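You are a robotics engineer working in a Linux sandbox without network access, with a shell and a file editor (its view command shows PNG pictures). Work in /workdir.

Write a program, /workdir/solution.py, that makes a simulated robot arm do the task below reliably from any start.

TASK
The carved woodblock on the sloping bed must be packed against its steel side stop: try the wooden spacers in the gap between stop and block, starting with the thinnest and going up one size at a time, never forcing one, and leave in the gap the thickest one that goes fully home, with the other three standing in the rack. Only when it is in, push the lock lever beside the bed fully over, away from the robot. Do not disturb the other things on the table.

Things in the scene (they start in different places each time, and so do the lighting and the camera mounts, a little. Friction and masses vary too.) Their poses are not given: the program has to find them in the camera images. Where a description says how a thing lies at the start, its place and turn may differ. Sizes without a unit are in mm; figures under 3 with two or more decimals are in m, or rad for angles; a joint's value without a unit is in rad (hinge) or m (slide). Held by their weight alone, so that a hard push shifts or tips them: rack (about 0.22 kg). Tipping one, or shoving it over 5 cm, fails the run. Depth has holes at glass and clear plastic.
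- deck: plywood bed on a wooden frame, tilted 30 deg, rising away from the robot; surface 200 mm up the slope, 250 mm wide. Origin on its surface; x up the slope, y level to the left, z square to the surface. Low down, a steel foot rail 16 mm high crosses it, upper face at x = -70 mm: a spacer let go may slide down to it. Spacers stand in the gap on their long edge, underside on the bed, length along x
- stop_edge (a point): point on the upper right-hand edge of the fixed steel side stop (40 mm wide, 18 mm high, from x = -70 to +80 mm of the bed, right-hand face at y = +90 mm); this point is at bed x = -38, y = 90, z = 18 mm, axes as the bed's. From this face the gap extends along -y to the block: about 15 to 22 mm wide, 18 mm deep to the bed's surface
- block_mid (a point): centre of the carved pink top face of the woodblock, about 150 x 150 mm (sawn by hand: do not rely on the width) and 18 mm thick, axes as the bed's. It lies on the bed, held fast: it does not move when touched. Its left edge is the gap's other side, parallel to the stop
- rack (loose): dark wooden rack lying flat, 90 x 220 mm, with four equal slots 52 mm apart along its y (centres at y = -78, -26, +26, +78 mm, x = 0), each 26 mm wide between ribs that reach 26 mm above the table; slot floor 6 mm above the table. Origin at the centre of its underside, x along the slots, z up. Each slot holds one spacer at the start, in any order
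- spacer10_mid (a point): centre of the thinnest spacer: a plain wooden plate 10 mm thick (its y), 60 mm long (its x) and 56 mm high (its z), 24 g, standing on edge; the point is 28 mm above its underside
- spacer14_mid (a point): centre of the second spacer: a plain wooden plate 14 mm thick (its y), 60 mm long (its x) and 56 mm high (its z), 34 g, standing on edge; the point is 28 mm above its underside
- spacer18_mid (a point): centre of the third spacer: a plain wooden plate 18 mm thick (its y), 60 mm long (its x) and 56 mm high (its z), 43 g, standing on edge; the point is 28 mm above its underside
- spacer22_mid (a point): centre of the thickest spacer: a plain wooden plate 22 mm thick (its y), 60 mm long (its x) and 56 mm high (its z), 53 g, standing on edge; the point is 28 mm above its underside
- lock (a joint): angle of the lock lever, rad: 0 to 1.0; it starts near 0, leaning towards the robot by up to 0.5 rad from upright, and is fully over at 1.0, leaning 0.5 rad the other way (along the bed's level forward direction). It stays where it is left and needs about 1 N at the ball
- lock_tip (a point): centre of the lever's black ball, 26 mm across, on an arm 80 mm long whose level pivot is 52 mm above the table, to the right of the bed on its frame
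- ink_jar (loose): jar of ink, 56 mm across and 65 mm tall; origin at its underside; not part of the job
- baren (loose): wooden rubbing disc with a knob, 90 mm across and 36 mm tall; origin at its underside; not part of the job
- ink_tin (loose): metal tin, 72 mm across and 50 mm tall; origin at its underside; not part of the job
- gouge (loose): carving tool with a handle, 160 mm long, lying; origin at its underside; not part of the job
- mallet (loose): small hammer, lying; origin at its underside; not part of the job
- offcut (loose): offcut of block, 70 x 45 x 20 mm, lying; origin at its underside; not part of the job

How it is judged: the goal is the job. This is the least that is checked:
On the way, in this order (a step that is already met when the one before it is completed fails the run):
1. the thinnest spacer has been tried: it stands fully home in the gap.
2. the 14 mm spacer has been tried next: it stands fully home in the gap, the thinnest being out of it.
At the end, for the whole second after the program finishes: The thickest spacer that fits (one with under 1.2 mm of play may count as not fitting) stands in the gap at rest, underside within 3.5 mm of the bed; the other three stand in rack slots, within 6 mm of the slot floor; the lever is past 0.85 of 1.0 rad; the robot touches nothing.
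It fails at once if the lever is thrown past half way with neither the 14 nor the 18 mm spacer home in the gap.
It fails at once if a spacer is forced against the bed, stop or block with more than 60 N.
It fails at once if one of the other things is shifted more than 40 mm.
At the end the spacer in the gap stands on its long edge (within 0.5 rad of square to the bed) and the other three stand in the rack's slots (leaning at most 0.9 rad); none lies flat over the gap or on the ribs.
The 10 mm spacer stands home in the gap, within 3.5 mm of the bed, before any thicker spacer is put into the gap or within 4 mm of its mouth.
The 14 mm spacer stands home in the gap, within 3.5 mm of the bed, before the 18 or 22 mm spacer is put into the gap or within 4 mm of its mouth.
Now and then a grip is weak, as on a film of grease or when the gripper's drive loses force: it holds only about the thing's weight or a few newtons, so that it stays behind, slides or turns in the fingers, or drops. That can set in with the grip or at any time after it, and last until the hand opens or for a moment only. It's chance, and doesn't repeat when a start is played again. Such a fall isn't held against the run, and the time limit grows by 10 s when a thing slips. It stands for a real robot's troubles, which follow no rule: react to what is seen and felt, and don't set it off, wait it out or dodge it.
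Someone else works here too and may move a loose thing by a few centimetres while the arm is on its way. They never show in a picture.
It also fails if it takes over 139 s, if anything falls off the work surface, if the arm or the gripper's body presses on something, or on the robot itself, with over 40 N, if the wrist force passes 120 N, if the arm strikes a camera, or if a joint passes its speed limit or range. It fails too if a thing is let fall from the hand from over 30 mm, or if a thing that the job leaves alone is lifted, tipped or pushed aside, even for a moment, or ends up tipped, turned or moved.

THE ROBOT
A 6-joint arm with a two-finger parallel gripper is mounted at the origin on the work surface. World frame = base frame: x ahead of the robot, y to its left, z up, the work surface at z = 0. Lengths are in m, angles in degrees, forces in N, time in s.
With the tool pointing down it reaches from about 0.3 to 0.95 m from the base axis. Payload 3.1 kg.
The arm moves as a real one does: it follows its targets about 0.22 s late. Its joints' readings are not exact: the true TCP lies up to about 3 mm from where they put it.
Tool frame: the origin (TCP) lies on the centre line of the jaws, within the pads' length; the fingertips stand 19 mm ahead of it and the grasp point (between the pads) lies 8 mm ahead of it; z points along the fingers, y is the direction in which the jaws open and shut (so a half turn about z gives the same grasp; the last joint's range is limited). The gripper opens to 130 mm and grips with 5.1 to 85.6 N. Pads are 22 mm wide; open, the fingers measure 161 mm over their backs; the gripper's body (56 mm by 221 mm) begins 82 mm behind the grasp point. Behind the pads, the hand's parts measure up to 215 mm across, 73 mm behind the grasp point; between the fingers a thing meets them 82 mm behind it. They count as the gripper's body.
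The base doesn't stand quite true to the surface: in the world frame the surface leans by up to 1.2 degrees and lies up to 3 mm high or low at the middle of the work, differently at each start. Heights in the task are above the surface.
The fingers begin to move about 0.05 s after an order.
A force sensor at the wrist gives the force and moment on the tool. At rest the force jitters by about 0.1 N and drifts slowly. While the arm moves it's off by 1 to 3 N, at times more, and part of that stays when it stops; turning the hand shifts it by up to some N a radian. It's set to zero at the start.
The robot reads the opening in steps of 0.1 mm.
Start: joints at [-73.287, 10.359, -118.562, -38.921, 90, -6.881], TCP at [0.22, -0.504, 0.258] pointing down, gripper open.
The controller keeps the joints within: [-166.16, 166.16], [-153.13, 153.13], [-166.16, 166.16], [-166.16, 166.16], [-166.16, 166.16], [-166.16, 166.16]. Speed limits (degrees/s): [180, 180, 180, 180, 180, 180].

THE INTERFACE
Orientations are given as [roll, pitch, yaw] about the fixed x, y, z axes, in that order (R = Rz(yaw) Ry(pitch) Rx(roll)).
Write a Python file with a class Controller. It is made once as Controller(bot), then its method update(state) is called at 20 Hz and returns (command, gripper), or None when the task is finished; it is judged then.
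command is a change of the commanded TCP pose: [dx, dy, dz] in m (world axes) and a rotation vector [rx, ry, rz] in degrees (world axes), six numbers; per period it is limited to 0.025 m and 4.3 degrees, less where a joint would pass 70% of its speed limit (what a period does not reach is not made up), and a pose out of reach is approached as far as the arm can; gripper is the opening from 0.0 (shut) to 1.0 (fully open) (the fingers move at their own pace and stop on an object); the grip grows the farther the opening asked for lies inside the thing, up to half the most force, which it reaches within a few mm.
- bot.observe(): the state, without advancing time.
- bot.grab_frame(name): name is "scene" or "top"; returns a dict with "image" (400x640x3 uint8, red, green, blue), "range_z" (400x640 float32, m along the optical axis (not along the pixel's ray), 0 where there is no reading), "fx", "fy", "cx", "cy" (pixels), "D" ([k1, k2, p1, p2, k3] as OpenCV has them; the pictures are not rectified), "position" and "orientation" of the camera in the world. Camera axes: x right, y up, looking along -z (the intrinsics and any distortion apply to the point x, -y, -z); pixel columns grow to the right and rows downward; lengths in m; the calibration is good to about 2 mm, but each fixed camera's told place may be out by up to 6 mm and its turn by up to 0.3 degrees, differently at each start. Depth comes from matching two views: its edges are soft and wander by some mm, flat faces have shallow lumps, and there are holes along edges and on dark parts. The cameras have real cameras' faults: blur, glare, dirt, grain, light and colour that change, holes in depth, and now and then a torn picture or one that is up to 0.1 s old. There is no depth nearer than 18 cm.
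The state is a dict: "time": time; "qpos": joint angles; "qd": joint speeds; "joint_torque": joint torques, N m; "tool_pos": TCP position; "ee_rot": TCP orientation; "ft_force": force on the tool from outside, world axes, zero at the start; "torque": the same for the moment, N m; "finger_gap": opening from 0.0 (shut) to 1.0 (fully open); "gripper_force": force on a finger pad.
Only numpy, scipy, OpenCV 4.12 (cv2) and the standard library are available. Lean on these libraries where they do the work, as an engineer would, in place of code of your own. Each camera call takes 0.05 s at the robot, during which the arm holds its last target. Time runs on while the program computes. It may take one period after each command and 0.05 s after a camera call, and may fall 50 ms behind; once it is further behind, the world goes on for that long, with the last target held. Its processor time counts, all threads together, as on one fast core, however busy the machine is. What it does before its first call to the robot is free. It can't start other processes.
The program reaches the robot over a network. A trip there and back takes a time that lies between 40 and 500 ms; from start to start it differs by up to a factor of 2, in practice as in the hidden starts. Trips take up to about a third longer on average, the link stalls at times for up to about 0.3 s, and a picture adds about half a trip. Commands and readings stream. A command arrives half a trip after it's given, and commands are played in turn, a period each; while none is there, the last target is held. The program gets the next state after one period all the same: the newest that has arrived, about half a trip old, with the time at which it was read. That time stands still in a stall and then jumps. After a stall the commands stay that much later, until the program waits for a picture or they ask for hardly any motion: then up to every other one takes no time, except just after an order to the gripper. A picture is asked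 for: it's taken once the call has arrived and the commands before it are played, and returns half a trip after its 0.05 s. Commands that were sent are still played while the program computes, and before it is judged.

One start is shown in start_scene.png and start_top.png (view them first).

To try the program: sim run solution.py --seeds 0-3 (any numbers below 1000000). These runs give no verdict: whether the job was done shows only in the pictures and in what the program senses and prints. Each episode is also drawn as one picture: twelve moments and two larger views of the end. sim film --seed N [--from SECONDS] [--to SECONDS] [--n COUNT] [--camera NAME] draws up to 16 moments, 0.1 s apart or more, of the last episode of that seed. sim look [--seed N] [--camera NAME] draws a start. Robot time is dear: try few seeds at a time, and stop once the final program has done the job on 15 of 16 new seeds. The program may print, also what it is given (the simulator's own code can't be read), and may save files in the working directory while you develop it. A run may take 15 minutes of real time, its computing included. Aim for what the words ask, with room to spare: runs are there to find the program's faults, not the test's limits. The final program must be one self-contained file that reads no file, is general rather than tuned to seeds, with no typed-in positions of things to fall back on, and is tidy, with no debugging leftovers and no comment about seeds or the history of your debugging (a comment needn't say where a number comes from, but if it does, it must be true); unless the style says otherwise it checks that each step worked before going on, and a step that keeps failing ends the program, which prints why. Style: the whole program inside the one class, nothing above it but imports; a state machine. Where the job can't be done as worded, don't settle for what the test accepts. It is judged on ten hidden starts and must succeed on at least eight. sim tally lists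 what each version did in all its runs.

View /workdir/start_scene.png

View /workdir/start_top.png

```bash
cd /workdir; ls -la; sim --help; sim run --help; sim look --help; sim film --help; nproc; python3 -V
```

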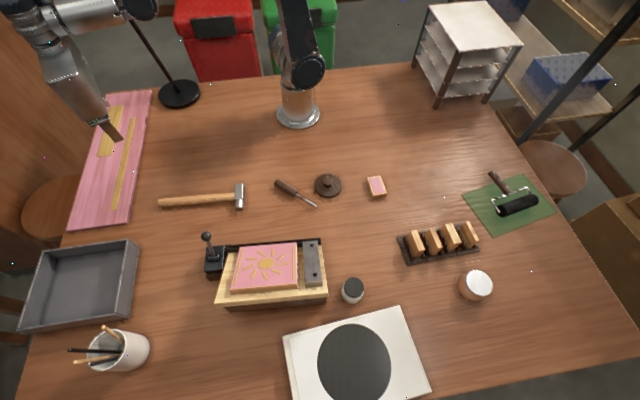

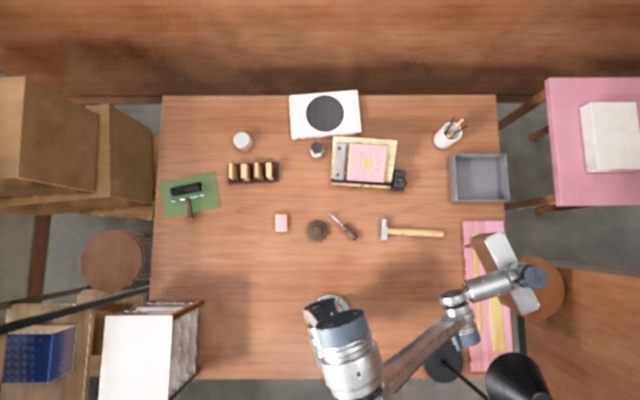

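```text
total 652
drwxr-xr-x  3 agent agent   4096 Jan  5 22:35 .
drwxr-xr-x 23 root  root    4096 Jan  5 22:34 ..
drwxr-xr-x  2 agent agent   4096 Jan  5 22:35 pics
-rw-r--r--  1 agent agent 307394 Jan  1  1970 start_scene.png
-rw-r--r--  1 agent agent 341701 Jan  1  1970 start_top.png
usage: sim [-h] {run,look,film,tally} ...

positional arguments:
  {run,look,film,tally}

options:
  -h, --help            show this help message and exit
usage: sim run [-h] [--seeds SEEDS] [--film] program

positional arguments:
  program

options:
  -h, --help     show this help message and exit
  --seeds SEEDS
  --film
usage: sim look [-h] [--seed SEED] [--camera CAMERA]

options:
  -h, --help       show this help message and exit
  --seed SEED
  --camera CAMERA
usage: sim film [-h] [--seed SEED] [--from START] [--to STOP] [--n N]
                [--camera CAMERA]

options:
  -h, --help       show this help message and exit
  --seed SEED
  --from START
  --to STOP
  --n N
  --camera CAMERA
4
Python 3.13.15
```

```bash
cd /workdir; mkdir -p data; cat > cap.py <<'E'
import numpy as np, pickle, os, time
class Controller:
    def __init__(s,bot):
        s.bot=bot
    def update(s,state):
        fr=[]
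        for i in range(5):
            for n in ("scene","top"):
                f=s.bot.grab_frame(n); f['name']=n; f['t']=s.bot.observe()['time']; fr.append(f)
        tag="%.4f"%fr[0]['position'][0]
        pickle.dump((state,fr),open(f'/workdir/data/cap_{tag}.pkl','wb'))
        print(tag,state,[f['t'] for f in fr])
        for f in fr[:2]: print({k:v for k,v in f.items() if k not in('image','range_z')})
        return None
E
sim run cap.py --seeds 0-5; ls data pics
```

```text
seed 0: ran (5.53 s)
  peaks (forces smoothed over 0.04 s; joint_speed as a share of its limit): {'wrist_N': 0.32, 'joint_speed': 0.0}
  printed:
    0.8477 {'time': 0.0, 'qpos': array([ -73.20217844,   10.59016725, -118.80162921,  -38.77984368,
             89.93434338,   -6.88044738]), 'qd': array([ 0.00788002,  0.12447194, -0.21262364,  0.12321453, -0.06158568,
            0.01199877]), 'joint_torque': array([-8.41455845e-02, -2.15280778e+01,  1.47385985e+01, -4.40232333e+00,
            2.53032308e-01,  1.26859388e-02]), 'tool_pos': array([ 0.21997868, -0.50149885,  0.25292139]), 'ee_rot': array([-179.99187023,    0.61541104,  -66.32133677]), 'ft_force': array([0., 0., 0.]), 'torque': array([-4.09593247e-05, -5.76310784e-04,  3.48616387e-04]), 'gripper_force': 0.0, 'finger_gap': 0.9996778647031754} [0.3083, 0.725, 1.1417, 1.5667, 1.9917, 2.4083, 2.825, 3.2583, 3.6917, 4.1]
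    {'fx': 291.0111111111112, 'fy': 291.0111111111112, 'cx': 317.72777777777776, 'cy': 204.23333333333332, 'D': array([0., 0., 0., 0., 0.]), 'position': array([ 0.847652  , -0.0627022 ,  0.79428889]), 'orientation': array([29.57826897, -0.90419778, 83.34661501]), 'name': 'scene', 't': 0.3083}
    {'fx': 289.3555555555556, 'fy': 289.3555555555556, 'cx': 334.23333333333335, 'cy': 202.5888888888889, 'D': array([0., 0., 0., 0., 0.]), 'position': array([ 0.31205146, -0.02956759,  1.23289155]), 'orientation': array([  7.87455048,   0.52638449, -90.41989087]), 'name': 'top', 't': 0.725}
seed 1: ran (7.63 s)
  peaks (forces smoothed over 0.04 s; joint_speed as a share of its limit): {'wrist_N': 0.35, 'joint_speed': 0.0}
  printed:
    0.8626 {'time': 0.0, 'qpos': array([ -73.37348886,   10.59021185, -118.80210591,  -38.77959706,
             89.84509572,   -6.88117099]), 'qd': array([-0.03222094,  0.16081953, -0.20818463,  0.09207832,  0.04113017,
            0.049432  ]), 'joint_torque': array([  0.36544908, -21.69973846,  14.69639828,  -4.3889238 ,
             0.13087016,   0.02957465]), 'tool_pos': array([ 0.21814013, -0.50225039,  0.25291703]), 'ee_rot': array([179.9196247 ,   0.62686613, -66.49192928]), 'ft_force': array([0., 0., 0.]), 'torque': array([0.00667977, 0.00445292, 0.00251701]), 'gripper_force': 0.0, 'finger_gap': 0.9996778647031754} [0.4333, 1.075, 1.6917, 2.3417, 2.95, 3.5917, 4.2333, 4.8833, 5.5083, 6.1417]
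    {'fx': 291.0111111111112, 'fy': 291.0111111111112, 'cx': 317.72777777777776, 'cy': 204.23333333333332, 'D': array([0., 0., 0., 0., 0.]), 'position': array([ 0.8625852 , -0.07444933,  0.74732425]), 'orientation': array([32.03755009, -0.12041909, 79.02861846]), 'name': 'scene', 't': 0.4333}
    {'fx': 289.3555555555556, 'fy': 289.3555555555556, 'cx': 334.23333333333335, 'cy': 202.5888888888889, 'D': array([0., 0., 0., 0., 0.]), 'position': array([ 0.31487266, -0.00389642,  1.25384962]), 'orientation': array([  7.46266755,   0.12683917, -91.14779003]), 'name': 'top', 't': 1.075}
seed 2: ran (6.37 s)
  peaks (forces smoothed over 0.04 s; joint_speed as a share of its limit): {'wrist_N': 0.02, 'joint_speed': 0.0}
  printed:
    0.8639 {'time': 0.0, 'qpos': array([ -73.28898249,   10.58855041, -118.5672228 ,  -38.77490766,
             90.12371527,   -6.87988045]), 'qd': array([-0.03071093, -0.01938664,  0.07765863, -0.00829475,  0.02031948,
           -0.03852608]), 'joint_torque': array([-2.05368570e+00, -2.15670015e+01,  1.86369195e+01, -4.47253280e+00,
           -1.41521219e-03, -2.29577906e-02]), 'tool_pos': array([ 0.22045457, -0.5033546 ,  0.25479602]), 'ee_rot': array([-179.83155185,    0.36330348,  -66.40897917]), 'ft_force': array([0., 0., 0.]), 'torque': array([-0.00010254,  0.00097042,  0.00073179]), 'gripper_force': 0.0, 'finger_gap': 0.9996778647031754} [0.3583, 0.8583, 1.375, 1.8917, 2.3917, 2.9, 3.4, 3.9083, 4.4167, 4.9167]
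    {'fx': 291.0111111111112, 'fy': 291.0111111111112, 'cx': 317.72777777777776, 'cy': 204.23333333333332, 'D': array([0., 0., 0., 0., 0.]), 'position': array([ 0.86393512, -0.05849792,  0.77827033]), 'orientation': array([29.8388578 , -0.27049448, 84.7926716 ]), 'name': 'scene', 't': 0.3583}
    {'fx': 289.3555555555556, 'fy': 289.3555555555556, 'cx': 334.23333333333335, 'cy': 202.5888888888889, 'D': array([0., 0., 0., 0., 0.]), 'position': array([ 0.30112915, -0.00574556,  1.25569698]), 'orientation': array([  8.34298659,  -0.75341106, -89.17367742]), 'name': 'top', 't': 0.8583}
seed 3: ran (7.85 s)
  peaks (forces smoothed over 0.04 s; joint_speed as a share of its limit): {'wrist_N': 0.33, 'joint_speed': 0.0}
  printed:
    0.8504 {'time': 0.0, 'qpos': array([ -73.20008453,   10.58941447, -118.80324035,  -38.78271808,
             90.16484802,   -6.87828363]), 'qd': array([-0.04550192,  0.17368082, -0.15744218,  0.17246123, -0.02599959,
           -0.02503308]), 'joint_torque': array([ -0.43043507, -21.81417156,  14.67440852,  -4.37373416,
             0.0794797 ,  -0.0810388 ]), 'tool_pos': array([ 0.22086563, -0.50122714,  0.25292587]), 'ee_rot': array([-179.7632899 ,    0.58580453,  -66.32146824]), 'ft_force': array([0., 0., 0.]), 'torque': array([-0.00525861,  0.00082364,  0.00400877]), 'gripper_force': 0.0, 'finger_gap': 0.9996778647031754} [0.45, 1.1083, 1.7583, 2.425, 3.0833, 3.7333, 4.3917, 5.0333, 5.7, 6.3417]
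    {'fx': 291.0111111111112, 'fy': 291.0111111111112, 'cx': 317.72777777777776, 'cy': 204.23333333333332, 'D': array([0., 0., 0., 0., 0.]), 'position': array([ 0.85038318, -0.0676406 ,  0.78455433]), 'orientation': array([28.90814764, -0.20674998, 82.90484086]), 'name': 'scene', 't': 0.45}
    {'fx': 289.3555555555556, 'fy': 289.3555555555556, 'cx': 334.23333333333335, 'cy': 202.5888888888889, 'D': array([0., 0., 0., 0., 0.]), 'position': array([ 0.29366837, -0.01233753,  1.25216889]), 'orientation': array([  7.56579532,   0.73394051, -88.65395928]), 'name': 'top', 't': 1.1083}
seed 4: ran (7.26 s)
  peaks (forces smoothed over 0.04 s; joint_speed as a share of its limit): {'wrist_N': 0.33, 'joint_speed': 0.0}
  printed:
    0.8726 {'time': 0.0, 'qpos': array([ -73.37326695,   10.59050121, -118.80174014,  -38.78425937,
             89.99273886,   -6.8809449 ]), 'qd': array([-0.03387724,  0.16027014, -0.18372872,  0.09857857, -0.04701235,
            0.01731445]), 'joint_torque': array([ 2.89561105e-01, -2.18472213e+01,  1.46378193e+01, -4.38051880e+00,
            3.01882573e-01, -1.74619327e-02]), 'tool_pos': array([ 0.21870534, -0.50210373,  0.25293165]), 'ee_rot': array([-179.93436584,    0.6044726 ,  -66.4919373 ]), 'ft_force': array([0., 0., 0.]), 'torque': array([ 0.00093284, -0.00174471,  0.00816441]), 'gripper_force': 0.0, 'finger_gap': 0.9996778647031754} [0.4167, 1.0167, 1.6083, 2.1833, 2.7833, 3.3833, 3.9667, 4.6083, 5.1917, 5.7833]
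    {'fx': 291.0111111111112, 'fy': 291.0111111111112, 'cx': 317.72777777777776, 'cy': 204.23333333333332, 'D': array([0., 0., 0., 0., 0.]), 'position': array([ 0.872624  , -0.03530932,  0.77729428]), 'orientation': array([32.54090404,  0.5774242 , 82.69902841]), 'name': 'scene', 't': 0.4167}
    {'fx': 289.3555555555556, 'fy': 289.3555555555556, 'cx': 334.23333333333335, 'cy': 202.5888888888889, 'D': array([0., 0., 0., 0., 0.]), 'position': array([ 0.30995574, -0.01393551,  1.25965729]), 'orientation': array([  7.87385697,   0.6067389 , -89.32577798]), 'name': 'top', 't': 1.0167}
seed 5: ran (6.67 s)
  peaks (forces smoothed over 0.04 s; joint_speed as a share of its limit): {'wrist_N': 0.34, 'joint_speed': 0.0}
  printed:
    0.8540 {'time': 0.0, 'qpos': array([ -73.2887962 ,   10.58991827, -118.80193259,  -38.78003751,
             90.11563276,   -6.88019009]), 'qd': array([-0.00785186,  0.18667922, -0.18845046,  0.06355423,  0.00769164,
           -0.00915169]), 'joint_torque': array([-2.04569854e+00, -2.15452972e+01,  1.47440869e+01, -4.38147422e+00,
            2.21123728e-01,  1.47808239e-02]), 'tool_pos': array([ 0.21990359, -0.50162395,  0.25292228]), 'ee_rot': array([-179.8119062 ,    0.59355538,  -66.4082492 ]), 'ft_force': array([0., 0., 0.]), 'torque': array([-0.00785735, -0.00276352, -0.00067034]), 'gripper_force': 0.0, 'finger_gap': 0.9996778647031754} [0.3667, 0.9, 1.4333, 1.9667, 2.5, 3.0333, 3.575, 4.1417, 4.675, 5.2083]
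    {'fx': 291.0111111111112, 'fy': 291.0111111111112, 'cx': 317.72777777777776, 'cy': 204.23333333333332, 'D': array([0., 0., 0., 0., 0.]), 'position': array([ 0.85398682, -0.07941554,  0.77604959]), 'orientation': array([29.66564439, -1.51298504, 82.73001997]), 'name': 'scene', 't': 0.3667}
    {'fx': 289.3555555555556, 'fy': 289.3555555555556, 'cx': 334.23333333333335, 'cy': 202.5888888888889, 'D': array([0., 0., 0., 0., 0.]), 'position': array([ 0.30453218, -0.01477257,  1.24170403]), 'orientation': array([ 7.61920814e+00,  1.20611427e-02, -9.09234892e+01]), 'name': 'top', 't': 0.9}
6 run
data:
cap_0.8477.pkl
cap_0.8504.pkl
cap_0.8540.pkl
cap_0.8626.pkl
cap_0.8639.pkl
cap_0.8726.pkl

pics:
```

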